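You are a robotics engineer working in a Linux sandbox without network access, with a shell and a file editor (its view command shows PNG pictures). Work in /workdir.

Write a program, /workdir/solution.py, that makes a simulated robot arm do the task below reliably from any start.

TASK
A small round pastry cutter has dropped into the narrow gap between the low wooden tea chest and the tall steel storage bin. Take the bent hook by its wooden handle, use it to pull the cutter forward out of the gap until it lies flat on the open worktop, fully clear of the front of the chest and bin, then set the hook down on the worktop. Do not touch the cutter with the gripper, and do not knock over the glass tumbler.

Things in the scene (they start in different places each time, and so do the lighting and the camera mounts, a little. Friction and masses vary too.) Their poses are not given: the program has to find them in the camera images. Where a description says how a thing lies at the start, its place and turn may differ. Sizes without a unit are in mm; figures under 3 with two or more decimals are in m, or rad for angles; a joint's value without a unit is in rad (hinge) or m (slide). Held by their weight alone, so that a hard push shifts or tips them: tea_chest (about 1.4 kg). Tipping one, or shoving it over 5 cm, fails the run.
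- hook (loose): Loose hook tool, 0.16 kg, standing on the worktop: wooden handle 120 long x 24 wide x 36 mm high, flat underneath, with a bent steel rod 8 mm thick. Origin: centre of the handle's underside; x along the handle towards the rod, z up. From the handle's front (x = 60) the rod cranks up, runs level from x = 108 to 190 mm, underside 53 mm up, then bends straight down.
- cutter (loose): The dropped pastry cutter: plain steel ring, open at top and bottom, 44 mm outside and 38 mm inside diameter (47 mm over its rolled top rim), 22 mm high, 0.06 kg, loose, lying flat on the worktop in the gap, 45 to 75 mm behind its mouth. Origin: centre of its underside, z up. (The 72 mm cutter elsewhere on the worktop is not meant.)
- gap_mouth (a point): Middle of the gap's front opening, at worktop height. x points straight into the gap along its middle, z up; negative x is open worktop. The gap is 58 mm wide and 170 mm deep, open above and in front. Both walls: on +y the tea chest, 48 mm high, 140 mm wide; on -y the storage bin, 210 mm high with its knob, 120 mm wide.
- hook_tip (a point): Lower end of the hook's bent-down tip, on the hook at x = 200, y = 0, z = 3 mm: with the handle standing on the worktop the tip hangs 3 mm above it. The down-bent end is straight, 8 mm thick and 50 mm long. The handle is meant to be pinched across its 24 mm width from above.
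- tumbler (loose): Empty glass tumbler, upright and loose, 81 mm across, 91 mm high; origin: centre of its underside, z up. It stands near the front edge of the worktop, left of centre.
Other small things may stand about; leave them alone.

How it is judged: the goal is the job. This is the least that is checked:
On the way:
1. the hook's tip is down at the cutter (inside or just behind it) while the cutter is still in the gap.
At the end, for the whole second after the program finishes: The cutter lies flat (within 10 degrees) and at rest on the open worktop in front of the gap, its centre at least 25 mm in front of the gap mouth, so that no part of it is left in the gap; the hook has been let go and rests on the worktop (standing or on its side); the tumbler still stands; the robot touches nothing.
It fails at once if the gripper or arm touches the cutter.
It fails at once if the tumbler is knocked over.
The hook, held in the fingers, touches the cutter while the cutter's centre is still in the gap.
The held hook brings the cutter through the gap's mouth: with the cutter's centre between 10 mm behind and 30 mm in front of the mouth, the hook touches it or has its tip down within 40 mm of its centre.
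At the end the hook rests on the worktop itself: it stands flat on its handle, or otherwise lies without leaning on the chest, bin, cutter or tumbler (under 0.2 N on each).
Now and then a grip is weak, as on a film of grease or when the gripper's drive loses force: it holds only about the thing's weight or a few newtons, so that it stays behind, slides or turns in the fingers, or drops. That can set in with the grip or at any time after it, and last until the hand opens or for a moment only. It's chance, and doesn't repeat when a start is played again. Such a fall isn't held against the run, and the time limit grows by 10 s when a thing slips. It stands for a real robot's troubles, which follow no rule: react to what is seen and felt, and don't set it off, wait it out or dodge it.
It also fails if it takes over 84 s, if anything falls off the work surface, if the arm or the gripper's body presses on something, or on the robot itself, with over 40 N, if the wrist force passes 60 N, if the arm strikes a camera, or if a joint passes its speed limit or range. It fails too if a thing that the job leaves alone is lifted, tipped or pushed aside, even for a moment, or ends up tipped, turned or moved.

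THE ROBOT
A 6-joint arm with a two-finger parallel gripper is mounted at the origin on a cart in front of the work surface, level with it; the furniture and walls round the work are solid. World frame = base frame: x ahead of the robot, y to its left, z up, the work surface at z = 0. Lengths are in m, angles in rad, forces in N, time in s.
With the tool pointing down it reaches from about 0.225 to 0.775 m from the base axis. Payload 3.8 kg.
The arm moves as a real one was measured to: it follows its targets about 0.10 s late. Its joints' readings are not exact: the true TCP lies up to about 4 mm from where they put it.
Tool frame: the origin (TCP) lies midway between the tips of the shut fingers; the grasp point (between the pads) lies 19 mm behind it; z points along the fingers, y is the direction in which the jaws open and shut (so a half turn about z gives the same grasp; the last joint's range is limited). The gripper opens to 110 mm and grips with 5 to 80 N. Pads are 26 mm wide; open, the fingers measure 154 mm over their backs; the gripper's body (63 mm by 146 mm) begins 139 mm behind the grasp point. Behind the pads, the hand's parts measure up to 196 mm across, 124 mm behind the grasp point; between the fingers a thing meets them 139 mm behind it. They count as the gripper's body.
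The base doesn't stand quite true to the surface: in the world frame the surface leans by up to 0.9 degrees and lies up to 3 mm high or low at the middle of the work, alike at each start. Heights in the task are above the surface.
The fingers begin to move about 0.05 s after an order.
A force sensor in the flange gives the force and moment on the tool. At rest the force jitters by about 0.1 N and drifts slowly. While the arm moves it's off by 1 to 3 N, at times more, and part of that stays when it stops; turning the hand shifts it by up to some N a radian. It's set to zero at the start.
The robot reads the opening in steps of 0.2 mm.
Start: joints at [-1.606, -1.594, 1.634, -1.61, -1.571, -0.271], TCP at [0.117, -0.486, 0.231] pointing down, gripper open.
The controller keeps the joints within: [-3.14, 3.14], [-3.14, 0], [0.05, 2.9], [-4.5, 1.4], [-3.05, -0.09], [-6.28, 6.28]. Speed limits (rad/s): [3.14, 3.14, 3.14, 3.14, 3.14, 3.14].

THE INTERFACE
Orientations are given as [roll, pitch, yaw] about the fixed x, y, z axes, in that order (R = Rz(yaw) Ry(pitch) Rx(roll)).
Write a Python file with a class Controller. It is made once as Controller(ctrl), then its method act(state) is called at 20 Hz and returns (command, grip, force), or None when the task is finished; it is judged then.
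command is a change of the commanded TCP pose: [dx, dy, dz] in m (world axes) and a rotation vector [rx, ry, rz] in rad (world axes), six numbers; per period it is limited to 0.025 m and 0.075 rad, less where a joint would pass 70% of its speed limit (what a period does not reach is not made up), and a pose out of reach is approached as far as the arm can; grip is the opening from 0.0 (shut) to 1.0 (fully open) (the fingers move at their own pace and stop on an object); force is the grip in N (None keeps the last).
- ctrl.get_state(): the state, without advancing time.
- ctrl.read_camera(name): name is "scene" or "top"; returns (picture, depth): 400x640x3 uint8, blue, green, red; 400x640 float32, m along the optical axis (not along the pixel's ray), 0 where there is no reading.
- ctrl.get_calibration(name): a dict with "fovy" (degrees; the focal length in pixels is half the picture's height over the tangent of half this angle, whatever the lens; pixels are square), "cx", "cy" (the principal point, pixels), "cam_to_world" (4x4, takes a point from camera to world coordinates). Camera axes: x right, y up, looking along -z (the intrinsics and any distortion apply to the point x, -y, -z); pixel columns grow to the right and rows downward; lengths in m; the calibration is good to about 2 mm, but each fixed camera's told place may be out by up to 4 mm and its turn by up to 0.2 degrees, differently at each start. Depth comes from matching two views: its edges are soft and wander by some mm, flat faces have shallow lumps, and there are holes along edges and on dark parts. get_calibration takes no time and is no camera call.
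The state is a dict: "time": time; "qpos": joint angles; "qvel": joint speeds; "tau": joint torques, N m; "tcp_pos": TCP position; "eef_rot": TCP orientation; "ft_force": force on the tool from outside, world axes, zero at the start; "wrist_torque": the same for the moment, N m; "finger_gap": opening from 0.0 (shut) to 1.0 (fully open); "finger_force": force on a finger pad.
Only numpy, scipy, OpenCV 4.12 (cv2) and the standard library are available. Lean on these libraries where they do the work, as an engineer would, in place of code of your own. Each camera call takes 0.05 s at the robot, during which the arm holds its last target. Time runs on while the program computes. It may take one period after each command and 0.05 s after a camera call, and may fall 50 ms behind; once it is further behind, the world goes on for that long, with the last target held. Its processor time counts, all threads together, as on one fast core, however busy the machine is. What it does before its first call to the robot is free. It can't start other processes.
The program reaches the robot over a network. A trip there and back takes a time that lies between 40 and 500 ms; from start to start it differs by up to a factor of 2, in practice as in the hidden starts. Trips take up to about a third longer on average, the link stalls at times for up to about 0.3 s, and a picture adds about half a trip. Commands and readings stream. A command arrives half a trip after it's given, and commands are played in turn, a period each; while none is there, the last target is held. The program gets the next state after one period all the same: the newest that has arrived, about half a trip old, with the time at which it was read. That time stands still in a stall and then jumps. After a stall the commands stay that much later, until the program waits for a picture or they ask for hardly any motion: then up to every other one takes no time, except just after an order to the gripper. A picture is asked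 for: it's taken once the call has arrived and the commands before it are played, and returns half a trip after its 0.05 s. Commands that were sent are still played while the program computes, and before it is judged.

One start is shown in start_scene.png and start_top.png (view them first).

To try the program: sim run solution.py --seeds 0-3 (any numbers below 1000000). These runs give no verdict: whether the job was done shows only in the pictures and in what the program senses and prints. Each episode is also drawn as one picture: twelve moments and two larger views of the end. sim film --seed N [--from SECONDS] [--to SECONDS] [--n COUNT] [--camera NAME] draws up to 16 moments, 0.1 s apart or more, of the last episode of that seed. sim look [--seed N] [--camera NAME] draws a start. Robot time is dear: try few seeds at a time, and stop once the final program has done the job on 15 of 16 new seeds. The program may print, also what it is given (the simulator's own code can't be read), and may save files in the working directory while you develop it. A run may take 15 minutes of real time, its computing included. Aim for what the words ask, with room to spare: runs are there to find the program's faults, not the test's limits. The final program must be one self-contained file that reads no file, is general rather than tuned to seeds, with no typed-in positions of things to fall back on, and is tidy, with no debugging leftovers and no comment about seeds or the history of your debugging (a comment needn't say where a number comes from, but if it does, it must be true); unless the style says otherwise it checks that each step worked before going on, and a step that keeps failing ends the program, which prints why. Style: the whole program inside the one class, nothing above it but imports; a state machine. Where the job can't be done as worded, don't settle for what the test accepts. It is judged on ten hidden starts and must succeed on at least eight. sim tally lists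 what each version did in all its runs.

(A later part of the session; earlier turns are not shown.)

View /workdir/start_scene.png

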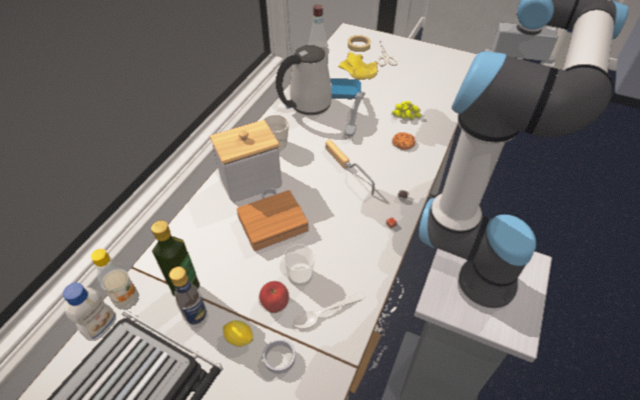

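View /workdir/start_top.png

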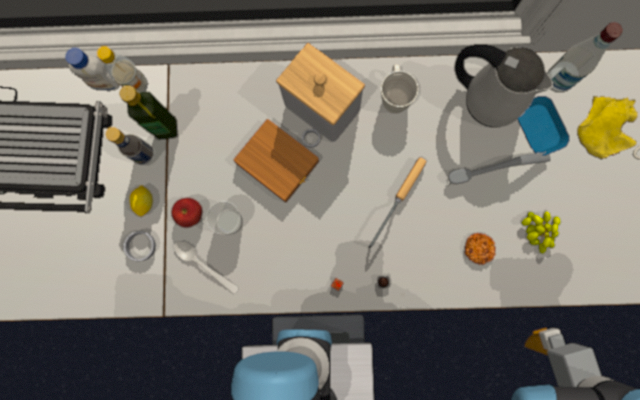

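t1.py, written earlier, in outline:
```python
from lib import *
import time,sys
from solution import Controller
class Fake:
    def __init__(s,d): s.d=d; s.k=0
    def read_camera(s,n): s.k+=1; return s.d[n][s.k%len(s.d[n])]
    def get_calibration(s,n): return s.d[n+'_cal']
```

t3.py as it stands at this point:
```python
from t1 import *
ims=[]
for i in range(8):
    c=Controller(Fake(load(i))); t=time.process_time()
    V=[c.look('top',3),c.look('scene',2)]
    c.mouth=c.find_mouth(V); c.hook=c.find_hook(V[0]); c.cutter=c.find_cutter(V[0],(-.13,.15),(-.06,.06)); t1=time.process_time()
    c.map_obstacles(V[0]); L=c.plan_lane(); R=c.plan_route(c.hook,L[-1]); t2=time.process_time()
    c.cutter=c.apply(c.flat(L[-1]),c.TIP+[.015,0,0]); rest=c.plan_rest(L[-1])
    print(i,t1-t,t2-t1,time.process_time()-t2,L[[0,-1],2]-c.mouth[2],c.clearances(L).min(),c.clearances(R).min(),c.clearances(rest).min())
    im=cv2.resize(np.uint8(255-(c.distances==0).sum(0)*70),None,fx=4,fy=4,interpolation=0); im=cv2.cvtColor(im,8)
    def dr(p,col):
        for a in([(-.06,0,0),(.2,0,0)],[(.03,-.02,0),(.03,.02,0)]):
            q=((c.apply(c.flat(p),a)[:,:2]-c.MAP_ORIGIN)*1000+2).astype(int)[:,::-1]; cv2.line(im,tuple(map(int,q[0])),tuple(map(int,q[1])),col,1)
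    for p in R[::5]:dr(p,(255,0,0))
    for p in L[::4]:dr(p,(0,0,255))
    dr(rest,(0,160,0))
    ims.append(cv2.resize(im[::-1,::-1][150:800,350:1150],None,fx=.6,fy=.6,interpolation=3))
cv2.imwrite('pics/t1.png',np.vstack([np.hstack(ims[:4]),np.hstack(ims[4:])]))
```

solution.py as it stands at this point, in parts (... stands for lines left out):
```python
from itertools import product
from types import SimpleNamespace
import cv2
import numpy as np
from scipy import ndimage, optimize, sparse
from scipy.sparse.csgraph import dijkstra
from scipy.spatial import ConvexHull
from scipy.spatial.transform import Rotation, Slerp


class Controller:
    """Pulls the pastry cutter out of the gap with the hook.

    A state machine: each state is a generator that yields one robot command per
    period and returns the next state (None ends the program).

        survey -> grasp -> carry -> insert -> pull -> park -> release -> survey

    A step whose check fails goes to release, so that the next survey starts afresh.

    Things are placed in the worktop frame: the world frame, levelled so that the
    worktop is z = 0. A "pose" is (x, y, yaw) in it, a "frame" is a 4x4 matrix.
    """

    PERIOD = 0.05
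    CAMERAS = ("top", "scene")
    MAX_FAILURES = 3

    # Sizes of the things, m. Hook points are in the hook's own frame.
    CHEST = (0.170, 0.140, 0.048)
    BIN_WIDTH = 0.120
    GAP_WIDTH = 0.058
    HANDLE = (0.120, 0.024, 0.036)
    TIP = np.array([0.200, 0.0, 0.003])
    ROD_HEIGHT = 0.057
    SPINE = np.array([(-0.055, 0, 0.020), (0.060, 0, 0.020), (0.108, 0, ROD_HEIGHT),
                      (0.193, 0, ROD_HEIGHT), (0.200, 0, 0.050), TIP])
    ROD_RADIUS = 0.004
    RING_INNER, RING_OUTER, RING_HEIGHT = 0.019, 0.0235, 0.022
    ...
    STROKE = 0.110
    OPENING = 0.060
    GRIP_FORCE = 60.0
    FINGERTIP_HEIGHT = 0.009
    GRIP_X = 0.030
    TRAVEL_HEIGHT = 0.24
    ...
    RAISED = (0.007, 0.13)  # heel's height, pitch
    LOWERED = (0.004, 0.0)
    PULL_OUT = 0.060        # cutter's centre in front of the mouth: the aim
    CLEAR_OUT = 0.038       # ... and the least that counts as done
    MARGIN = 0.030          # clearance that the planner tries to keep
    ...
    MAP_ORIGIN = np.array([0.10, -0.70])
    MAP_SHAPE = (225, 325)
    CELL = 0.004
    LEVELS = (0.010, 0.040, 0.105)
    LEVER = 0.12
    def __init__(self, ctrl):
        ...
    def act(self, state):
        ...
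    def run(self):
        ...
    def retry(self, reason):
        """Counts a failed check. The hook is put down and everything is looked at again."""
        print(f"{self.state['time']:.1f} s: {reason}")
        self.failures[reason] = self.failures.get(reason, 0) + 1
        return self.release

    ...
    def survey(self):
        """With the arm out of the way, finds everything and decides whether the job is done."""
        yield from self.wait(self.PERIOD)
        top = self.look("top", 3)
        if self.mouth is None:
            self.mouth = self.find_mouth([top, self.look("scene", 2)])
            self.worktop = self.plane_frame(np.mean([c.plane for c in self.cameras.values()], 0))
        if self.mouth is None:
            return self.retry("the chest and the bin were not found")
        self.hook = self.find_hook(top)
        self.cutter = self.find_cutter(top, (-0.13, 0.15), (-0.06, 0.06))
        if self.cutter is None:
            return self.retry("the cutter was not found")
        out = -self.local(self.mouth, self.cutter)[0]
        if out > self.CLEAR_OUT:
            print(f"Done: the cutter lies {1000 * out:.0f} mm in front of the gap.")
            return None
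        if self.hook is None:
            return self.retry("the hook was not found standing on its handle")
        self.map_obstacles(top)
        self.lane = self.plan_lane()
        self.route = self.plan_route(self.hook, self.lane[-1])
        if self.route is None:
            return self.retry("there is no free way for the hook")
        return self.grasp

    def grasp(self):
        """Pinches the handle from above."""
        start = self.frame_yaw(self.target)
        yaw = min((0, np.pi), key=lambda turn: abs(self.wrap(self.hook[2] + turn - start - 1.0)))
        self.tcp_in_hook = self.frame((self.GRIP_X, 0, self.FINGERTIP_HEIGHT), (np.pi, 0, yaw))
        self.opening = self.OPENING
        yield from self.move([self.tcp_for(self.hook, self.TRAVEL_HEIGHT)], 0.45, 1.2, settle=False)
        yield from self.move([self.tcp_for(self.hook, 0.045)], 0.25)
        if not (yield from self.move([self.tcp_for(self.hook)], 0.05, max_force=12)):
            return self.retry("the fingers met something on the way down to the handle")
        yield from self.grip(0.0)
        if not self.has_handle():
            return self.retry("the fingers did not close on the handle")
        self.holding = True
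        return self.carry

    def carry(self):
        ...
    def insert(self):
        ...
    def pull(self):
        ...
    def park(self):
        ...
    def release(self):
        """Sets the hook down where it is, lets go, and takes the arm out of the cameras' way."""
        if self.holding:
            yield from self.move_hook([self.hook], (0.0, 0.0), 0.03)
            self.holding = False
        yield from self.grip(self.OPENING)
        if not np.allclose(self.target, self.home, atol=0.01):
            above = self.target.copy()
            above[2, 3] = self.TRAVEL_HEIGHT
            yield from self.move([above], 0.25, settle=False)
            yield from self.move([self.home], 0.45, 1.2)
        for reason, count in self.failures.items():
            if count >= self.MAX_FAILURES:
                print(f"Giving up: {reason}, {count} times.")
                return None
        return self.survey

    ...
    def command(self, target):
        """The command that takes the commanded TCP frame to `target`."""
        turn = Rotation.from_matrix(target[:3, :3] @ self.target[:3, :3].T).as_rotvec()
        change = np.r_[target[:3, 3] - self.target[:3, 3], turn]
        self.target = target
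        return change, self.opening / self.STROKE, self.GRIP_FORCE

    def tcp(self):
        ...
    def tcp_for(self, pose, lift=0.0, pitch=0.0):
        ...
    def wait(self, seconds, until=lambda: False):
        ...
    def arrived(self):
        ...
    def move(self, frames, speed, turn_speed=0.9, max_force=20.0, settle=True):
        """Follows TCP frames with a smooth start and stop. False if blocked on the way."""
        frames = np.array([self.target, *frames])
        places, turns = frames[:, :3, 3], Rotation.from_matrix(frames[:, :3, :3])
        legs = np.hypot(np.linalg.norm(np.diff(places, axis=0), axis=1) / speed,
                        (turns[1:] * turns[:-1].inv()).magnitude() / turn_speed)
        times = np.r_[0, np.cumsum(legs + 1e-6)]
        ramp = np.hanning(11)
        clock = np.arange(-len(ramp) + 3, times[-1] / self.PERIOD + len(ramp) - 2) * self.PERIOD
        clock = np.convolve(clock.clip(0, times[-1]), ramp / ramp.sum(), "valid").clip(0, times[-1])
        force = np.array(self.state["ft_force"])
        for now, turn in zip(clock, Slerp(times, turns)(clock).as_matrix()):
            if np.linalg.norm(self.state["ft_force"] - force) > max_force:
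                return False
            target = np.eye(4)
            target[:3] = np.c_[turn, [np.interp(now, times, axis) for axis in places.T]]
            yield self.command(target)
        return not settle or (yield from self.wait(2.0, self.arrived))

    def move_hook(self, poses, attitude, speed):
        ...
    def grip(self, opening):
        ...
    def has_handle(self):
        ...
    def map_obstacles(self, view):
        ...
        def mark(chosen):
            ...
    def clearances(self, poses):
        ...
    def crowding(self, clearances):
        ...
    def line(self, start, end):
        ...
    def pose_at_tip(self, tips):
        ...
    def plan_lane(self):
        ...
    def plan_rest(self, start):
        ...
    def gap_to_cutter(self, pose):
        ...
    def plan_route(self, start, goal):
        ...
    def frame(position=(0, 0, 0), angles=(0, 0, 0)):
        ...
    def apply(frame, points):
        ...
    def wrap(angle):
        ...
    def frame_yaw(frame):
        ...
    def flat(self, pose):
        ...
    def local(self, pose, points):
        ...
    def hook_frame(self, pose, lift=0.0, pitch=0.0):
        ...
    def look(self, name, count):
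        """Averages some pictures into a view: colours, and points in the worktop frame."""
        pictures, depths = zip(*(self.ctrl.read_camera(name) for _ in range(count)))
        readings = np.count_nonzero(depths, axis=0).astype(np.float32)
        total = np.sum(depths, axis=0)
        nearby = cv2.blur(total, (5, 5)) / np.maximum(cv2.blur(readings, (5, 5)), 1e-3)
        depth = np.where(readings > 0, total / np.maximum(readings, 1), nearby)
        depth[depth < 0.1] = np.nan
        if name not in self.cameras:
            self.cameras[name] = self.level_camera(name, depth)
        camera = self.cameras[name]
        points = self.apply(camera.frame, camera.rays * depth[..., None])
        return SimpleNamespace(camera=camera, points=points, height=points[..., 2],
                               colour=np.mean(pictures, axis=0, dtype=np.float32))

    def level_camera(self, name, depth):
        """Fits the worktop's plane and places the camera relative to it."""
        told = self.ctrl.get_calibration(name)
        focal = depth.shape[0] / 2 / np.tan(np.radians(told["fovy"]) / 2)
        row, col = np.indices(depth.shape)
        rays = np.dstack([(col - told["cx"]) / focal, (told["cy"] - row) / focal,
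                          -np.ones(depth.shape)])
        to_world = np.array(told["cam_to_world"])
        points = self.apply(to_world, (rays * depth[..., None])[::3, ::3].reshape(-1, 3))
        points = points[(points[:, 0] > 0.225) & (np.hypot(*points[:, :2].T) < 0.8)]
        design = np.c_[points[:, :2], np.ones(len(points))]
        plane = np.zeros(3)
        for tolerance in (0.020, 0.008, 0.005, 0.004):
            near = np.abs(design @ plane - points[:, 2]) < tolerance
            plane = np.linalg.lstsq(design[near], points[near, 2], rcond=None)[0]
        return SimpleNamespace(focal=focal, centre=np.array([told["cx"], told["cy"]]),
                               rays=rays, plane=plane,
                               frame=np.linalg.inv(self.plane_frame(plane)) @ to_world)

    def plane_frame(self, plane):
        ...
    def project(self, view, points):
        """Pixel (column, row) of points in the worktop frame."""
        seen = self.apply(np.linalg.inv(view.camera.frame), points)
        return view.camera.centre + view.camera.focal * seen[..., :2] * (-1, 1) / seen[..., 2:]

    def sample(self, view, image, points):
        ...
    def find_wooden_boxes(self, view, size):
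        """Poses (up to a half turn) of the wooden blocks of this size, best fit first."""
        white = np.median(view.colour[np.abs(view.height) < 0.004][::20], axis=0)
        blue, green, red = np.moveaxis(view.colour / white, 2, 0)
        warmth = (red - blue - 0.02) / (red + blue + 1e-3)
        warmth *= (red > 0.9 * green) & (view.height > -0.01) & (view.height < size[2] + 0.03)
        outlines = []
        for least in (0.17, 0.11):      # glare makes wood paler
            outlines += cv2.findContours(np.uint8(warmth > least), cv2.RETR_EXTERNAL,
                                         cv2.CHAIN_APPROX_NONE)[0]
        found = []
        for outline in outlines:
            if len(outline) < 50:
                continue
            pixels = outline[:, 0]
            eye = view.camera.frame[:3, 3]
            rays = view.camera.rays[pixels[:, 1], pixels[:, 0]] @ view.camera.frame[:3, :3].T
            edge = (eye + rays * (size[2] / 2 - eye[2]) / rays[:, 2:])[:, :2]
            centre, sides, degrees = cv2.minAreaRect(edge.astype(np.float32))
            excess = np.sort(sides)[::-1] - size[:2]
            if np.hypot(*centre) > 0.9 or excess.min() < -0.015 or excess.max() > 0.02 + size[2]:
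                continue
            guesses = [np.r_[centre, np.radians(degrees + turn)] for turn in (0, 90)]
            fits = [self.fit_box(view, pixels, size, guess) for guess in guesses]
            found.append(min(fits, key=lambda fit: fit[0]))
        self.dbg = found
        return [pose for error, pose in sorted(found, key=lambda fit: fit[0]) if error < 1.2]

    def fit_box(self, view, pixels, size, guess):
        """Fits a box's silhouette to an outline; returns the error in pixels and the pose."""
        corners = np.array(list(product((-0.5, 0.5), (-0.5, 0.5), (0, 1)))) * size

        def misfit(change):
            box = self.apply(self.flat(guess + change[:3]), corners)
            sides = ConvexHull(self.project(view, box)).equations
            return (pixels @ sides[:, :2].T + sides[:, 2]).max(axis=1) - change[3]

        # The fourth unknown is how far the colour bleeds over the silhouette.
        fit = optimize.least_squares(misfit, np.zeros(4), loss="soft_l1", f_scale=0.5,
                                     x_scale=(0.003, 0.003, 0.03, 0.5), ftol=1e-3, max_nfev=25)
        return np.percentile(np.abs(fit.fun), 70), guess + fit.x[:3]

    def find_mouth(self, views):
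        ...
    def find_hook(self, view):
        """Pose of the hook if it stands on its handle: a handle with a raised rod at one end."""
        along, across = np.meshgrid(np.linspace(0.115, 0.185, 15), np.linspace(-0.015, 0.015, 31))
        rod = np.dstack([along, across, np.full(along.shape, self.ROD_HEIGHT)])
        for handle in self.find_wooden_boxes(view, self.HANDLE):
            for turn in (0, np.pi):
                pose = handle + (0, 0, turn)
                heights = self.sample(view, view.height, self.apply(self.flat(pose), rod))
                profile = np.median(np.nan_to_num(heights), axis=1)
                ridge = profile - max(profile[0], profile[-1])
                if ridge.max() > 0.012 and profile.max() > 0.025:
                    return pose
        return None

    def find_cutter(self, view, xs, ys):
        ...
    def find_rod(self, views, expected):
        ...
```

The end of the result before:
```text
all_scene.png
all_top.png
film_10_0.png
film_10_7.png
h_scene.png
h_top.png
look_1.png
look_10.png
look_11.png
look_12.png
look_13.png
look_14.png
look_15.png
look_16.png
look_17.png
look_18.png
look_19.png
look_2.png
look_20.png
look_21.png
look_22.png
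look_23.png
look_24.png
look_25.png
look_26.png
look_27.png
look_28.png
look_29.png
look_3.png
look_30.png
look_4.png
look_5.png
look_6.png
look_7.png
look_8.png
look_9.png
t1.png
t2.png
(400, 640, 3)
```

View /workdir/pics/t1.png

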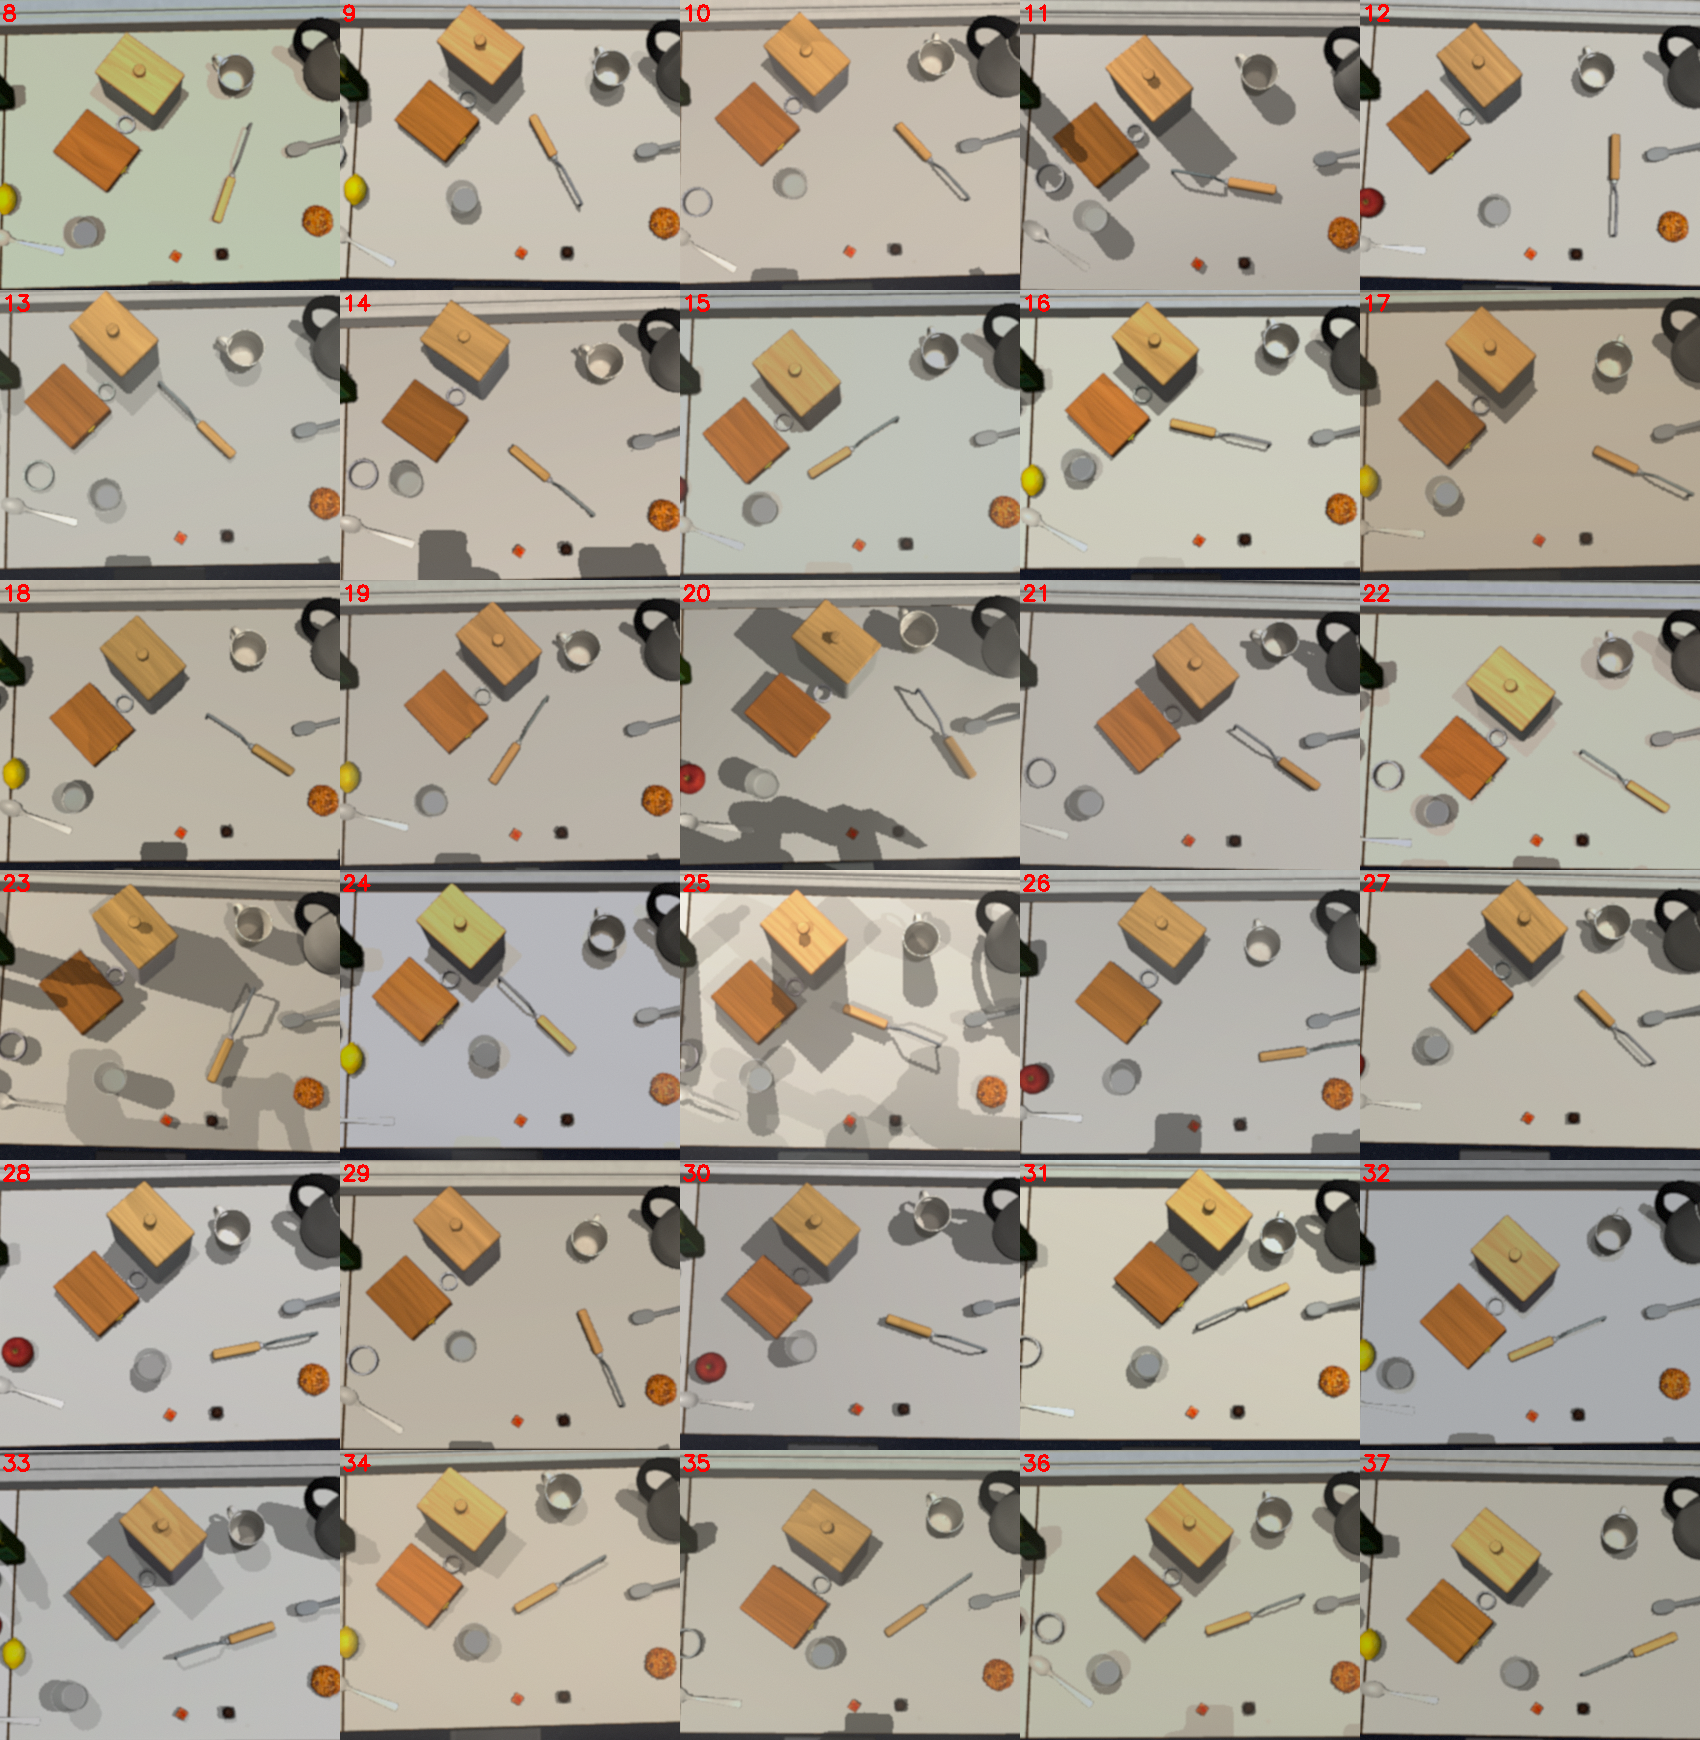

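```bash
cd /workdir; cat > solution.py <<'E'
from collections import Counter
from itertools import product
from types import SimpleNamespace

import cv2
import numpy as np
from scipy import ndimage, optimize, sparse
from scipy.sparse.csgraph import dijkstra
from scipy.spatial import ConvexHull
from scipy.spatial.transform import Rotation, Slerp


class Controller:
    """Pulls the pastry cutter out of the gap with the hook.

    A state machine: each state is a generator that yields one robot command per
    period and returns the next state (None ends the program).

        survey > grasp > lift > carry > aim > insert > pull > park > release > survey

    A step whose check fails goes to release, and the next survey starts afresh.

    Things are placed in the worktop frame: the world frame, levelled so that the
    worktop is z = 0. A "pose" is (x, y, yaw) in it; a "frame" is a 4x4 matrix.
    """

    PERIOD = 0.05
    TIME_LIMIT = 84.0
    MAX_FAILURES = 3            # of any one check

    # Sizes of the things, m. Points of the hook are in its own frame.
    CHEST = (0.170, 0.140, 0.048)
    BIN_WIDTH = 0.120
    GAP_WIDTH = 0.058
    RING_INNER, RING_OUTER, RING_HEIGHT = 0.019, 0.0235, 0.022
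    HANDLE = (0.120, 0.024, 0.036)
    ROD_HEIGHT, ROD_RADIUS = 0.057, 0.004
    TIP = np.array([0.200, 0.0, 0.003])
    SPINE = np.array([(-0.055, 0, 0.020), (0.060, 0, 0.020), (0.108, 0, ROD_HEIGHT),
                      (0.193, 0, ROD_HEIGHT), (0.200, 0, 0.050), TIP])

    # The grip. Under the light force the handle gives in the fingers if it is pressed on something.
    STROKE, OPENING = 0.110, 0.056
    FIRM, LIGHT = 40.0, 14.0
    GRIP_X = 0.030              # along the handle, towards the weight of the rod
    FINGERTIP_HEIGHT = 0.009
    TRAVEL_HEIGHT = 0.25

    # The held hook's (heel height, pitch). It stays low, where it has little way to fall.
    STANDING, LOWERED, RAISED = (0.0, 0.0), (0.004, 0.0), (0.007, 0.13)

    PULL_OUT = 0.060            # cutter's centre in front of the mouth: the aim
    CLEAR_OUT = 0.038           # ... and the least that counts as out

    # Planning. The obstacle map covers what the arm can reach ahead of it.
    MAP_ORIGIN, MAP_SHAPE, CELL = np.array([0.10, -0.70]), (225, 325), 0.004
    LEVELS = (0.010, 0.040, 0.105)      # heights from which a thing is low, middling, tall
    MARGIN = 0.030                      # clearance that is kept where there is room
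    LEVER = 0.12                        # metres of travel that one radian of turn counts as

    def __init__(self, ctrl):
        cv2.setNumThreads(1)
        self.ctrl = ctrl
        self.state = None
        self.home = None        # TCP frame at the start, out of the cameras' way
        self.target = None      # commanded TCP frame in the world
        self.opening, self.force = self.OPENING, self.FIRM
        self.holding = False
        self.tcp_in_hook = None
        self.cameras = {}
        self.worktop = None     # worktop frame in the world
        self.mouth = self.hook = self.cutter = None
        self.distances = self.lane = self.route = None
        # Discs (x, y, radius, level to clear) over the handle, the rod, the fingertips, the
        # fingers' backs, and the gripper's body both upright and leaning back.
        self.discs = np.array(
            [(x, 0, 0.014, 0) for x in np.linspace(-0.05, 0.05, 6)]
            + [(x, 0, 0.005, 0) for x in np.linspace(0.07, 0.20, 8)]
            + [(self.GRIP_X, y, 0.018, 0) for y in (-0.022, 0.022)]
            + [(self.GRIP_X, y, 0.020, 1) for y in (-0.028, 0.028)]
            + [(self.GRIP_X - lean, y, 0.036, 2) for lean in (0, 0.025) for y in (-0.046, 0, 0.046)],
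            np.float32)
        self.failures = Counter()
        self.machine = self.run()

    def act(self, state):
        self.state = state
        if self.home is None:
            self.home = self.target = self.tcp()
        return next(self.machine, None)

    def run(self):
        step = self.survey
        while step is not None:
            step = yield from step()

    def retry(self, reason, step=None):
        """Counts a failed check and returns the state to go on with, by default release."""
        print(f"{self.state['time']:.1f} s: {reason}")
        self.failures[reason] += 1
        return step if step and self.failures[reason] < self.MAX_FAILURES else self.release

    # ---------------------------------------------------------------- states

    def survey(self):
        """With the arm out of the way, finds everything, and either finishes or plans."""
        yield from self.wait(self.PERIOD)
        top = self.look("top", 3)
        if self.mouth is None:
            self.mouth = self.find_mouth(top, self.look("scene", 2))
            self.worktop = self.plane_frame(np.mean([c.plane for c in self.cameras.values()], 0))
        if self.mouth is None:
            return self.retry("the chest and the bin were not found")
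        self.hook = self.find_hook(top)
        seen = self.update_cutter(top)
        if self.hook is None:
            return self.retry("the hook was not found standing on its handle")
        if seen and self.cutter_is_out() and self.gap_to_cutter(self.hook) > 0.015:
            out = -self.local(self.mouth, self.cutter)[0]
            print(f"Done: the cutter is {1000 * out:.0f} mm in front of the gap, the hook stands free.")
            return None
        # A hook left in the gap may hide the cutter: aim looks again once it is drawn back.
        if seen:
            self.map_obstacles(top)
        elif self.distances is None:
            return self.retry("the cutter was not found")
        self.lane = self.plan_lane()
        self.route = None if self.lane is None else self.plan_route(self.hook, self.lane[-1])
        if self.route is None and not self.cutter_is_out():
            return self.retry("there is no free way for the hook")
        return self.grasp

    def grasp(self):
        """Pinches the handle from above, the way round that keeps the last joint mid-range."""
        coming = 0 if self.route is None else self.route[-1, 2] - self.route[0, 2]
        ideal = self.state["qpos"][5] + self.swing(self.hook) - coming / 2
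        turn = ideal + self.wrap(2 * (self.hook[2] - self.yaw(self.target) - ideal)) / 2
        self.tcp_in_hook = self.frame((self.GRIP_X, 0, self.FINGERTIP_HEIGHT),
                                      (np.pi, 0, self.yaw(self.target) + turn - self.hook[2]))
        if not ((yield from self.travel(self.tcp_for(self.hook, self.TRAVEL_HEIGHT)[:3, 3], turn))
                and (yield from self.move([self.tcp_for(self.hook, 0.045)], 0.25))
                and (yield from self.move([self.tcp_for(self.hook)], 0.05))):
            return self.retry("the fingers did not get down to the handle")
        return self.lift

    def lift(self):
        """Closes the fingers and raises the hook, whose weight must then be felt."""
        empty = yield from self.weigh()
        self.opening, self.force = 0.0, self.FIRM
        if not (yield from self.wait(2.5, self.has_handle)):
            return self.retry("the fingers did not close on the handle")
        yield from self.wait(0.2)
        self.holding = True
        if not ((yield from self.move_hook([self.hook], self.RAISED, 0.05))
                and (yield from self.weigh()) - empty > 0.5):
            return self.retry("the hook did not come up with the fingers")
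        return self.park if self.cutter_is_out() else self.carry

    def carry(self):
        """Takes the hook round the other things to the front of the gap."""
        if not (yield from self.move_hook(self.route, self.RAISED, 0.14)):
            return self.retry("the hook was lost or blocked on the way to the gap")
        return self.aim

    def aim(self):
        """Sees the rod and the cutter in the same pictures, so that calibration errors cancel."""
        yield from self.wait(self.PERIOD)
        top = self.look("top", 2)
        shift = self.find_rod_shift(top, self.look("scene", 1))
        if shift is None:
            return self.retry("the hook has slipped in the fingers")
        self.tcp_in_hook[:2, 3] -= shift[:2]
        if not self.update_cutter(top):
            return self.retry("the cutter was not found")
        if self.cutter_is_out():
            return self.park
        self.lane = self.plan_lane()
        if self.lane is None:
            return self.retry("there is no free way for the hook")
        return self.insert

    def insert(self):
        """Reaches in over the cutter and lowers the tip into it."""
        if not (yield from self.move_hook(self.lane[::-1], self.RAISED, 0.10)):
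            return self.retry("the hook was lost or blocked on the way into the gap")
        self.force = self.LIGHT
        if not (yield from self.move_hook(self.lane[:1], self.LOWERED, 0.03)):
            return self.retry("the tip did not get down into the cutter")
        return self.pull

    def pull(self):
        """Draws the cutter out, sees whether it came, and lifts the tip from its middle."""
        if not (yield from self.move_hook(self.lane, self.LOWERED, 0.06)):
            return self.retry("the hook was lost or blocked while pulling")
        came = self.update_cutter(self.look("top", 2)) and self.cutter_is_out()
        slack = self.shifted(self.lane[-1], self.RING_INNER - self.ROD_RADIUS)
        self.force = self.FIRM
        if not ((yield from self.move_hook([slack], self.LOWERED, 0.05))
                and (yield from self.move_hook([slack], self.RAISED, 0.05))):
            return self.retry("the hook was lost or blocked on leaving the cutter")
        return self.park if came else self.retry("the cutter did not come out", self.aim)

    def park(self):
        """Checks that the tip is up, then takes the hook to a free place beside the cutter."""
        if self.find_rod_shift(self.look("top", 1), self.look("scene", 1)) is None:
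            return self.retry("the hook has slipped in the fingers")
        if not (yield from self.move_hook(self.plan_rest(self.held_pose()), self.RAISED, 0.10)):
            return self.retry("the hook was lost or blocked on the way to its resting place")
        return self.release

    def release(self):
        """Sets the hook down where it is, lets go, and takes the arm out of the cameras' way."""
        if self.holding:
            self.holding, self.force = False, self.LIGHT
            yield from self.move_hook([self.held_pose()], self.STANDING, 0.03)
        self.opening = self.OPENING
        if not (yield from self.wait(3.0, lambda: self.finger_gap() > self.OPENING - 0.005)):
            print("Giving up: the fingers do not open.")
            return None
        if np.linalg.norm((self.target - self.home)[:3, 3]) > 0.01:
            above = self.target.copy()
            above[2, 3] = self.TRAVEL_HEIGHT
            yield from self.move([above], 0.25, settle=False)
            if self.cutter_is_out() and self.state["time"] > self.TIME_LIMIT - 9:
                print("The cutter is out and the hook is let go; no time is left for a last look.")
                return None
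            yield from self.travel(self.home[:3, 3], self.swing(self.home[:3, 3]))
        for reason, count in self.failures.items():
            if count >= self.MAX_FAILURES:
                print(f"Giving up: {reason}, {count} times.")
                return None
        return self.survey

    # ---------------------------------------------------------------- motion

    def command(self, target):
        """The command that takes the commanded TCP frame to `target`."""
        turn = Rotation.from_matrix(target[:3, :3] @ self.target[:3, :3].T).as_rotvec()
        change = np.r_[target[:3, 3] - self.target[:3, 3], turn]
        self.target = target
        return change, self.opening / self.STROKE, self.force

    def wait(self, seconds, until=lambda: False):
        """Holds still; True as soon as `until` is met, False when the time is up."""
        for _ in range(round(seconds / self.PERIOD)):
            yield self.command(self.target)
            if until():
                return True
        return False

    def move(self, frames, speed, turn_speed=1.0, settle=True):
        """Follows TCP frames with a smooth start and stop.

        False if the hand meets something, loses the hook, or does not arrive.
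        """
        frames = np.array([self.target, *frames])
        places, turns = frames[:, :3, 3], Rotation.from_matrix(frames[:, :3, :3])
        legs = np.hypot(np.linalg.norm(np.diff(places, axis=0), axis=1) / speed,
                        (turns[1:] * turns[:-1].inv()).magnitude() / turn_speed)
        times = np.r_[0, np.cumsum(legs + 1e-6)]
        ramp = np.hanning(11)[1:-1]
        ticks = np.arange(2 - len(ramp), times[-1] / self.PERIOD + len(ramp)) * self.PERIOD
        clock = np.convolve(ticks.clip(0, times[-1]), ramp / ramp.sum(), "valid").clip(0, times[-1])
        force = np.array(self.state["ft_force"])
        for now, turn in zip(clock, Slerp(times, turns)(clock).as_matrix()):
            if np.linalg.norm(self.state["ft_force"] - force) > 15 or self.lost_hook():
                return False
            target = np.eye(4)
            target[:3] = np.c_[turn, [np.interp(now, times, axis) for axis in places.T]]
            yield self.command(target)
        if settle and not (yield from self.wait(2.0, self.arrived)):
            self.target = self.tcp()
            return False
        return not self.lost_hook()

    def move_hook(self, poses, attitude, speed):
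        frames = [self.tcp_for(pose, *attitude) for pose in poses]
        return (yield from self.move(frames, speed, speed / (self.TIP[0] - self.GRIP_X)))

    def travel(self, place, turn):
        """Takes the empty hand, pointing down, to a place while it turns about the vertical."""
        start = np.r_[self.target[:3, 3], self.yaw(self.target)]
        way = np.linspace(start, np.r_[place, start[3] + turn], 9)[1:]
        frames = [self.frame(stop[:3], (np.pi, 0, stop[3])) for stop in way]
        return (yield from self.move(frames, 0.45, 1.4, settle=False))

    def weigh(self):
        """The downward force on the hand, averaged at rest."""
        readings = []
        for _ in range(5):
            yield from self.wait(self.PERIOD)
            readings.append(-self.state["ft_force"][2])
        return np.mean(readings)

    def tcp(self):
        return self.frame(self.state["tcp_pos"], self.state["eef_rot"])

    def arrived(self):
        error = self.tcp() - self.target
        return (np.linalg.norm(error[:3, 3]) < 0.0015 and np.abs(error[:3, :3]).max() < 0.005
                and np.abs(self.state["qvel"]).max() < 0.02)

    def finger_gap(self):
        return self.state["finger_gap"] * self.STROKE

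    def has_handle(self):
        return (abs(self.finger_gap() - self.HANDLE[1]) < 0.005
                and self.state["finger_force"] > 0.4 * self.LIGHT)

    def lost_hook(self):
        return self.holding and not self.has_handle()

    # -------------------------------------------------------------- geometry

    @staticmethod
    def frame(position, angles=(0, 0, 0)):
        matrix = np.eye(4)
        matrix[:3, :3] = Rotation.from_euler("xyz", angles).as_matrix()
        matrix[:3, 3] = position
        return matrix

    @staticmethod
    def apply(frame, points):
        return np.asarray(points) @ frame[:3, :3].T + frame[:3, 3]

    @staticmethod
    def yaw(frame):
        return np.arctan2(frame[1, 0], frame[0, 0])

    @staticmethod
    def wrap(angle):
        return (angle + np.pi) % (2 * np.pi) - np.pi

    def flat(self, pose):
        return self.frame((pose[0], pose[1], 0), (0, 0, pose[2]))

    def local(self, pose, points):
        return self.apply(np.linalg.inv(self.flat(pose)), points)

    def shifted(self, pose, ahead, left=0.0, turn=0.0):
        return np.r_[self.apply(self.flat(pose), (ahead, left, 0))[:2], pose[2] + turn]

    def swing(self, place):
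        """How far the arm swings about its base to get the TCP to a place."""
        return np.arctan2(place[1], place[0]) - np.arctan2(self.target[1, 3], self.target[0, 3])

    def tcp_for(self, pose, lift=0.0, pitch=0.0):
        """TCP frame that has the hook's heel `lift` above the worktop and its tip pitched up."""
        heel = -self.HANDLE[0] / 2
        return (self.worktop @ self.flat(pose) @ self.frame((heel, 0, lift), (0, -pitch, 0))
                @ self.frame((-heel, 0, 0)) @ self.tcp_in_hook)

    def held_frame(self):
        """Where the hook is if it sits in the fingers as it should."""
        return np.linalg.inv(self.worktop) @ self.target @ np.linalg.inv(self.tcp_in_hook)

    def held_pose(self):
        frame = self.held_frame()
        return np.r_[frame[:2, 3], self.yaw(frame)]

    def cutter_is_out(self):
        return self.local(self.mouth, self.cutter)[0] < -self.CLEAR_OUT

    def gap_to_cutter(self, pose):
        """Distance from the hook's centre line to the cutter's rim, seen from above."""
        x, y, _ = self.local(pose, self.cutter)
        return np.hypot(x - np.clip(x, -self.HANDLE[0] / 2, self.TIP[0]), y) - self.RING_OUTER

    # --------------------------------------------------------------- cameras

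    def look(self, name, count):
        """Averages some pictures into a view: colours, and points in the worktop frame."""
        pictures, depths = zip(*(self.ctrl.read_camera(name) for _ in range(count)))
        readings = np.count_nonzero(depths, axis=0).astype(np.float32)
        total = np.sum(depths, axis=0)
        nearby = cv2.blur(total, (5, 5)) / np.maximum(cv2.blur(readings, (5, 5)), 1e-3)
        depth = np.where(readings > 0, total / np.maximum(readings, 1), nearby)
        depth[depth < 0.1] = np.nan
        if name not in self.cameras:
            self.cameras[name] = self.level_camera(name, depth)
        camera = self.cameras[name]
        points = self.apply(camera.frame, camera.rays * depth[..., None])
        return SimpleNamespace(camera=camera, points=points, height=points[..., 2],
                               colour=np.mean(pictures, axis=0, dtype=np.float32))

    def level_camera(self, name, depth):
        """Fits the worktop's plane and places the camera relative to it."""
        told = self.ctrl.get_calibration(name)
        focal = depth.shape[0] / 2 / np.tan(np.radians(told["fovy"]) / 2)
        row, col = np.indices(depth.shape)
        rays = np.dstack([(col - told["cx"]) / focal, (told["cy"] - row) / focal,
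                          -np.ones(depth.shape)])
        to_world = np.array(told["cam_to_world"])
        points = self.apply(to_world, (rays * depth[..., None])[::3, ::3].reshape(-1, 3))
        points = points[(points[:, 0] > 0.225) & (np.hypot(*points[:, :2].T) < 0.8)]
        design = np.c_[points[:, :2], np.ones(len(points))]
        plane = np.zeros(3)
        for tolerance in (0.020, 0.008, 0.005, 0.004):
            near = np.abs(design @ plane - points[:, 2]) < tolerance
            plane = np.linalg.lstsq(design[near], points[near, 2], rcond=None)[0]
        return SimpleNamespace(focal=focal, centre=np.array([told["cx"], told["cy"]]),
                               rays=rays, plane=plane,
                               frame=np.linalg.inv(self.plane_frame(plane)) @ to_world)

    def plane_frame(self, plane):
        """Frame of the nearly level plane z = a x + b y + c."""
        return self.frame((0, 0, plane[2]), (plane[1], -plane[0], 0))

    def project(self, view, points):
        """Pixel (column, row) of points in the worktop frame."""
        seen = self.apply(np.linalg.inv(view.camera.frame), points)
        return view.camera.centre + view.camera.focal * seen[..., :2] * (-1, 1) / seen[..., 2:]

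    def sample(self, view, image, points):
        pixels = self.project(view, points)
        return ndimage.map_coordinates(image, [pixels[..., 1], pixels[..., 0]],
                                       order=1, cval=np.nan)

    # ------------------------------------------------------------ perception

    def find_wooden_boxes(self, view, size):
        """Poses (up to a half turn) of the wooden blocks of this size, best fit first."""
        white = np.median(view.colour[np.abs(view.height) < 0.004][::20], axis=0)
        blue, green, red = np.moveaxis(view.colour / white, 2, 0)
        warmth = (red - blue - 0.02) / (red + blue + 1e-3)
        warmth *= (red > 0.9 * green) & (view.height > -0.01) & (view.height < size[2] + 0.03)
        outlines = []
        for least in (0.24, 0.17, 0.11):    # glare pales the wood, warm light tints the shadows
            outlines += cv2.findContours(np.uint8(warmth > least), cv2.RETR_EXTERNAL,
                                         cv2.CHAIN_APPROX_NONE)[0]
        eye, fits = view.camera.frame[:3, 3], []
        for pixels in (outline[:, 0] for outline in outlines if len(outline) > 50):
            rays = view.camera.rays[pixels[:, 1], pixels[:, 0]] @ view.camera.frame[:3, :3].T
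            edge = (eye + rays * (size[2] / 2 - eye[2]) / rays[:, 2:])[:, :2]
            centre, sides, degrees = cv2.minAreaRect(edge.astype(np.float32))
            excess = np.sort(sides)[::-1] - size[:2]
            if np.hypot(*centre) < 0.9 and excess.min() > -0.015 and excess.max() < 0.02 + size[2]:
                fits += [self.fit_box(view, pixels, size, np.r_[centre, np.radians(degrees + turn)])
                         for turn in (0, 90)]
        return [pose for error, pose in sorted(fits, key=lambda fit: fit[0]) if error < 1.2]

    def fit_box(self, view, pixels, size, guess):
        """Fits a box's silhouette to an outline; returns the error in pixels and the pose."""
        corners = np.array(list(product((-0.5, 0.5), (-0.5, 0.5), (0, 1)))) * size

        def misfit(change):
            box = self.apply(self.flat(guess + change[:3]), corners)
            sides = ConvexHull(self.project(view, box)).equations
            return (pixels @ sides[:, :2].T + sides[:, 2]).max(axis=1) - change[3]

        # The fourth unknown is how far the colour bleeds over the silhouette.
        fit = optimize.least_squares(misfit, np.zeros(4), loss="soft_l1", f_scale=0.5,
                                     x_scale=(0.003, 0.003, 0.03, 0.5), ftol=1e-3, max_nfev=25)
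        return np.percentile(np.abs(fit.fun), 70), guess + fit.x[:3]

    def find_mouth(self, top, scene):
        """Pose of the gap's mouth: beside the chest, on the side where the tall bin stands."""
        middle = -(self.CHEST[1] + self.GAP_WIDTH) / 2
        lid = [(x, -(self.GAP_WIDTH + self.BIN_WIDTH) / 2, 0.18) for x in np.linspace(0.03, 0.14, 9)]
        for chest, turn in product(self.find_wooden_boxes(top, self.CHEST), (0, np.pi)):
            mouth = self.shifted(chest + (0, 0, turn), -self.CHEST[0] / 2, middle)
            heights = self.sample(top, top.height, self.apply(self.flat(mouth), lid))
            if np.mean(heights > 0.15) > 0.7:
                return np.r_[mouth[:2] + self.align_cameras(top, scene, chest), self.wrap(mouth[2])]
        return None

    def align_cameras(self, top, scene, chest):
        """Shifts each camera half way to agree on the chest's place; returns the top one's shift."""
        for other in self.find_wooden_boxes(scene, self.CHEST):
            half = (other - chest)[:2] / 2
            if np.linalg.norm(half) < 0.012:
                for view, shift in ((top, half), (scene, -half)):
                    view.camera.frame[:2, 3] += shift
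                    view.points[..., :2] += shift
                return half
        return np.zeros(2)

    def find_hook(self, view):
        """Pose of the hook if it stands on its handle: a handle with a raised rod at one end."""
        along, across = np.meshgrid(np.linspace(0.115, 0.185, 15), np.linspace(-0.015, 0.015, 31))
        rod = np.dstack([along, across, np.full(along.shape, self.ROD_HEIGHT)])
        for handle, turn in product(self.find_wooden_boxes(view, self.HANDLE), (0, np.pi)):
            pose = handle + (0, 0, turn)
            heights = self.sample(view, view.height, self.apply(self.flat(pose), rod))
            profile = np.median(np.nan_to_num(heights), axis=1)
            peak = 8 + np.argmax(profile[8:-8])
            flanks = max(profile[:peak].min(), profile[peak:].min())
            if profile[peak] > max(0.025, flanks + 0.010):
                return pose
        return None

    def update_cutter(self, view):
        """Looks for a low ring in the depth picture, in and before the gap. True if it is seen."""
        height = np.nan_to_num(view.height, nan=1.0)
        height[ndimage.binary_dilation(height > self.RING_HEIGHT + 0.004, iterations=2)] = np.nan
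        places = product(np.arange(-0.12, 0.15, 0.002), np.arange(-0.05, 0.05, 0.002))
        centres = self.apply(self.flat(self.mouth), [(x, y, 0.8 * self.RING_HEIGHT) for x, y in places
                                                     if abs(y) < 0.013 - min(x, 0)])
        wall = (self.RING_INNER + self.RING_OUTER) / 2
        radius, angle = np.array(list(product(wall + 0.005 * np.arange(-3, 3),
                                              np.arange(20) * np.pi / 10))).T
        offsets = np.c_[radius * np.cos(angle), radius * np.sin(angle), np.zeros(len(angle))]
        seen = np.ma.masked_invalid(self.sample(view, height, centres[:, None] + offsets))
        model = np.ma.ones_like(seen) * np.exp(-0.5 * ((radius - wall) / 0.0045) ** 2)
        match = ((seen.anom(axis=1) * model).mean(axis=1)
                 / (model.std(axis=1) * np.hypot(seen.std(axis=1), 0.002)))
        match = np.where(seen.count(axis=1) > 0.45 * len(offsets), match.filled(0), 0)
        if match.max() < 0.55:
            return False
        self.cutter = centres[np.argmax(match)]
        return True

    def find_rod_shift(self, *views):
        """How far the held hook's rod is from where it should be, in the hook's frame.

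        None if it is so far off that it must have slipped.
        """
        rod = np.vstack([np.linspace(self.SPINE[2], self.SPINE[3], 12),
                         np.linspace(self.SPINE[4], self.TIP + (0, 0, 0.008), 8)])
        beyond = self.SPINE[4] + [(x, 0, 0.005) for x in (0.009, 0.012, 0.015)]
        weights = np.r_[np.ones(len(rod)), -np.ones(len(beyond))] / len(rod)
        shifts = np.mgrid[-30:31:2, -18:19:2, -45:25:3].reshape(3, -1).T / 1000
        points = self.apply(self.held_frame(), shifts[:, None] + np.vstack([rod, beyond]))
        scores = np.array([np.nan_to_num(self.sample(view, self.thin_lines(view), points)) @ weights
                           for view in views])
        best = np.argmax(scores.sum(axis=0))
        if scores[:, best].min() < 0.2 or np.any(np.abs(shifts[best]) > (0.021, 0.017, 0.016)):
            return None
        return shifts[best]

    @staticmethod
    def thin_lines(view):
        """Picture of what is thin and raised, sharpened by its contrast where it has any."""
        grey = view.colour.mean(axis=2)
        around = cv2.medianBlur(grey.astype(np.uint8), 15) + 1.0
        raised = cv2.morphologyEx(np.nan_to_num(view.height), cv2.MORPH_TOPHAT, np.ones((9, 9)))
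        return np.tanh(raised / 0.04) * (1 + np.tanh(4 * np.abs(grey / around - 1))) / 2

    # -------------------------------------------------------------- planning

    def map_obstacles(self, view):
        """Makes distance maps to everything but the hook and the cutter, one for each level."""
        points = view.points.reshape(-1, 3)
        height = cv2.medianBlur(np.nan_to_num(view.height).astype(np.float32), 3).ravel()
        spine = np.int32(self.project(view, self.apply(self.flat(self.hook), self.SPINE)).round())
        hook = np.zeros(view.height.shape, np.uint8)
        cv2.polylines(hook, [spine], False, 1, 13)
        cv2.polylines(hook, [spine[:2]], False, 1, 21)
        height[(hook.ravel() > 0) & (height < 0.07)] = 0
        height[(np.linalg.norm(points - self.cutter, axis=1) < 0.036) & (height < 0.026)] = 0
        cells = np.nan_to_num((points[:, :2] - self.MAP_ORIGIN) / self.CELL, nan=-1).round().astype(int)
        mapped = np.all((cells >= 0) & (cells < self.MAP_SHAPE), axis=1)
        relief = np.full(self.MAP_SHAPE, -1.0)
        np.maximum.at(relief, tuple(cells[mapped].T), height[mapped])

        # What is not seen as worktop counts as a low obstacle, so the hook stays off the edge.
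        low = (relief > self.LEVELS[0]) | ~ndimage.binary_closing(relief > -0.012, iterations=3)
        labels, _ = ndimage.label(low, np.ones((3, 3)))
        low &= np.bincount(labels.ravel())[labels] >= 6
        # Thin rims read too low, so a thing that is middling anywhere counts so all over.
        middling = ndimage.binary_propagation(low & (relief > self.LEVELS[1]),
                                              mask=relief > self.LEVELS[0])
        tall = low & (relief > self.LEVELS[2])
        self.distances = np.array([self.CELL * ndimage.distance_transform_edt(~grid)
                                   for grid in (low, middling, tall)], np.float32)

    def clearances(self, poses):
        """Room round each disc of the hook and the hand, for each of some hook poses."""
        x, y, radius, level = self.discs.T
        pose_x, pose_y, yaw = np.asarray(poses, np.float32).T[..., None]
        places = (pose_x + np.cos(yaw) * x - np.sin(yaw) * y,
                  pose_y + np.sin(yaw) * x + np.cos(yaw) * y)
        rows, cols = (np.clip((place - origin) / self.CELL + 0.5, 0, size - 1).astype(np.int32)
                      for place, origin, size in zip(places, self.MAP_ORIGIN, self.MAP_SHAPE))
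        return self.distances[level.astype(int), rows, cols] - radius

    def crowding(self, poses):
        """Cost of each pose: zero with the full margin all round, growing as that shrinks."""
        return (np.maximum(1 - self.clearances(poses) / self.MARGIN, 0) ** 3).sum(axis=-1)

    def line(self, start, end):
        length = np.linalg.norm((end - start) * (1, 1, self.LEVER))
        return np.linspace(start, end, int(length / 0.005) + 2)

    def plan_lane(self):
        """Hook poses of the pull: the tip along the gap, the handle swung clear of things."""
        x, y, _ = self.local(self.mouth, self.cutter)
        end = -self.PULL_OUT - (self.RING_INNER - self.ROD_RADIUS)
        share = np.linspace(0, 1, 25)
        tips = np.c_[x + (end - x) * share, y * (1 - share) ** 2, np.zeros(len(share))]
        tips = self.apply(self.flat(self.mouth), tips)[:, :2]
        options = []
        for first, last in product(np.linspace(-0.2, 0.2, 9), np.linspace(-0.6, 0.6, 25)):
            yaw = self.mouth[2] + first + (last - first) * share ** 1.5
            lane = np.c_[tips - self.TIP[0] * np.c_[np.cos(yaw), np.sin(yaw)], yaw]
            options.append((self.crowding(lane).sum() + 30 * first ** 2 + 2 * last ** 2, lane))
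        lane = min(options, key=lambda option: option[0])[1]
        return lane if self.clearances(lane).min() > 0 else None

    def plan_rest(self, start):
        """A short way to where the hook stands clear of the cutter and of everything else."""
        ends = [self.shifted(start, *change) for change in product(
            np.linspace(-0.06, 0.06, 5), np.linspace(-0.09, 0.09, 7), np.linspace(-0.6, 0.6, 9))]
        ways = [self.line(start, end) for end in ends if self.gap_to_cutter(end) > 0.035]
        return min(ways, key=lambda way: self.crowding(way).sum() + 0.005 * len(way))

    def plan_route(self, start, goal):
        """Hook poses from start to goal, first backing out if the tip is in the gap; or None."""
        x, y, _ = self.local(self.mouth, self.apply(self.flat(start), self.TIP))
        back = max(x + self.MARGIN, 0) if abs(y) < self.GAP_WIDTH / 2 else 0
        outside = self.shifted(start, -back)
        corners = self.search_grid(outside, goal)
        route = np.vstack([self.line(*leg) for leg in zip(corners, corners[1:])])
        padded = np.pad(route, ((20, 20), (0, 0)), "reflect", reflect_type="odd")
        route = ndimage.gaussian_filter1d(padded, 4, axis=0)[20:-20]
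        room = self.clearances(route).min(axis=1)
        if room.min() < min(0.008, room[0] - self.CELL, room[-1] - self.CELL):
            return None
        return np.vstack([self.line(start, outside), route])

    def search_grid(self, start, goal):
        """The shortest and least crowded chain of poses, on a grid round the start and goal."""
        spacing = np.array([0.015, 0.015, 2 * np.pi / 48])
        corner = np.r_[np.minimum(start, goal)[:2] - 0.15, 0]
        corner += (start - corner) % spacing
        shape = (*((np.abs(goal - start)[:2] + 0.3) / spacing[:2] + 1).astype(int), 48)
        index = np.indices(shape).reshape(3, -1).T
        poses = corner + index * spacing
        toll = 1 + 30 * self.crowding(poses)
        edges = []
        for step in product((-1, 0, 1), repeat=3):
            if step > (0, 0, 0):
                ahead = np.ravel_multi_index((index + step).T, shape, ("clip", "clip", "wrap"))
                length = np.linalg.norm(spacing * step * (1, 1, self.LEVER))
                edges.append((length * (toll + toll[ahead]), np.arange(len(index)), ahead))
        costs, *ends = map(np.concatenate, zip(*edges))
        first, last = (np.ravel_multi_index(np.int64(np.round((pose - corner) / spacing)), shape, "wrap")
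                       for pose in (start, goal))
        _, towards = dijkstra(sparse.csr_matrix((costs, ends)), directed=False, indices=last,
                              return_predecessors=True)
        chain = [first]
        while chain[-1] != last:
            chain.append(towards[chain[-1]])
        corners = np.vstack([start, poses[chain[1:-1]], goal])
        corners[:, 2] = np.unwrap(corners[:, 2])
        return corners
E
cat > mk.py <<'E'
import sys
s=open('solution.py').read()
def after(a,b):
    global s
    assert s.count(a)==1,a
    s=s.replace(a,b+a)
after("        if match.max() < 0.55:","        print('ring %.2f'%match.max(),(self.local(self.mouth,centres[np.argmax(match)])[:2]*1000).round(),end=' ')\n")
after("        if scores[:, best].min() < 0.2","        print('rod',shifts[best]*1000,scores[:,best].round(2),end=' ')\n")
after("        return lane if","        print('lane',(lane[[0,-1],2]-self.mouth[2]).round(2),'%.0f/%.0f'%(1000*self.clearances(lane).min(),1000*self.clearances(lane)[:,14:].min()),end=' ')\n")
after("        if room.min() < min(","        print('route %.0f (start %.0f)'%(1000*room.min(),1000*room[0]),end=' ')\n")
after("        return np.mean(readings)","        print('w %.2f'%np.mean(readings),end=' ')\n")
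open('devlib.py','w').write(s)
open('dev.py','w').write(s+open('wrap_tail.py').read()+''.join(open(f).read() for f in sys.argv[1:]))
E
cat > x_down.py <<'E'
    def pull(s):
        s.find_rod_shift(s.look('top',1),s.look('scene',1))
        return (yield from Base.pull(s))
E
python3 mk.py x_down.py; cat > t3.py <<'E'
from t1 import *
from devlib import Controller
for i in range(8):
    c=Controller(Fake(load(i))); t=time.process_time(); st=load(i)['state']
    c.act(st);c.act(st); print(time.process_time()-t,end=' ')
    c.target=c.tcp_for(c.hook); V=c.look('top',1),c.look('scene',1); c.find_rod_shift(*V)
    c.target=c.tcp_for(c.hook,*c.RAISED); c.find_rod_shift(*V); print()
E
OMP_NUM_THREADS=1 python3 t3.py
```

```text
ring 0.84 [72.  6.] lane [0.05 0.1 ] 15/57 route 30 (start 43) 0.40347178599999994 rod [-6.  0.  3.] [0.56 0.51] rod [ -6.   0. -33.] [0.55 0.54] 
ring 0.82 [52.  0.] lane [0.05 0.  ] 13/54 route 49 (start 58) 0.401777159 rod [ 2. -2. -6.] [0.56 0.54] rod [  4.  -2. -39.] [0.55 0.51] 
ring 0.82 [60.  2.] lane [0.05 0.1 ] 15/64 route 25 (start 61) 0.4109348789999998 rod [-4. -2. -3.] [0.65 0.49] rod [ -2.   0. -33.] [0.64 0.45] 
ring 0.75 [46.  0.] lane [0.   0.15] 15/83 route 56 (start 65) 0.46138763500000035 rod [ 0.  0. -3.] [0.59 0.48] rod [  0.   0. -36.] [0.59 0.47] 
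ring 0.77 [62. -2.] lane [-0.05  0.  ] 18/72 route 31 (start 31) 0.40085196599999984 rod [-2.  0.  0.] [0.5 0.4] rod [ -4.   0. -33.] [0.56 0.36] 
ring 0.78 [44.  2.] lane [0. 0.] 21/88 route 36 (start 43) 0.3961400949999998 rod [-4. -2.  3.] [0.62 0.47] rod [ -4.  -2. -30.] [0.62 0.47] 
ring 0.81 [76.  2.] lane [0.2 0.4] 3/3 route 19 (start 98) 0.35006634299999995 rod [ 0.  0. -3.] [0.62 0.48] rod [  0.   0. -39.] [0.63 0.46] 
ring 0.77 [52.  4.] lane [0.05 0.15] 18/82 route 31 (start 90) 0.3745836090000001 rod [-2.  4. -9.] [0.5  0.48] rod [ -4.   4. -45.] [0.5  0.49]
```

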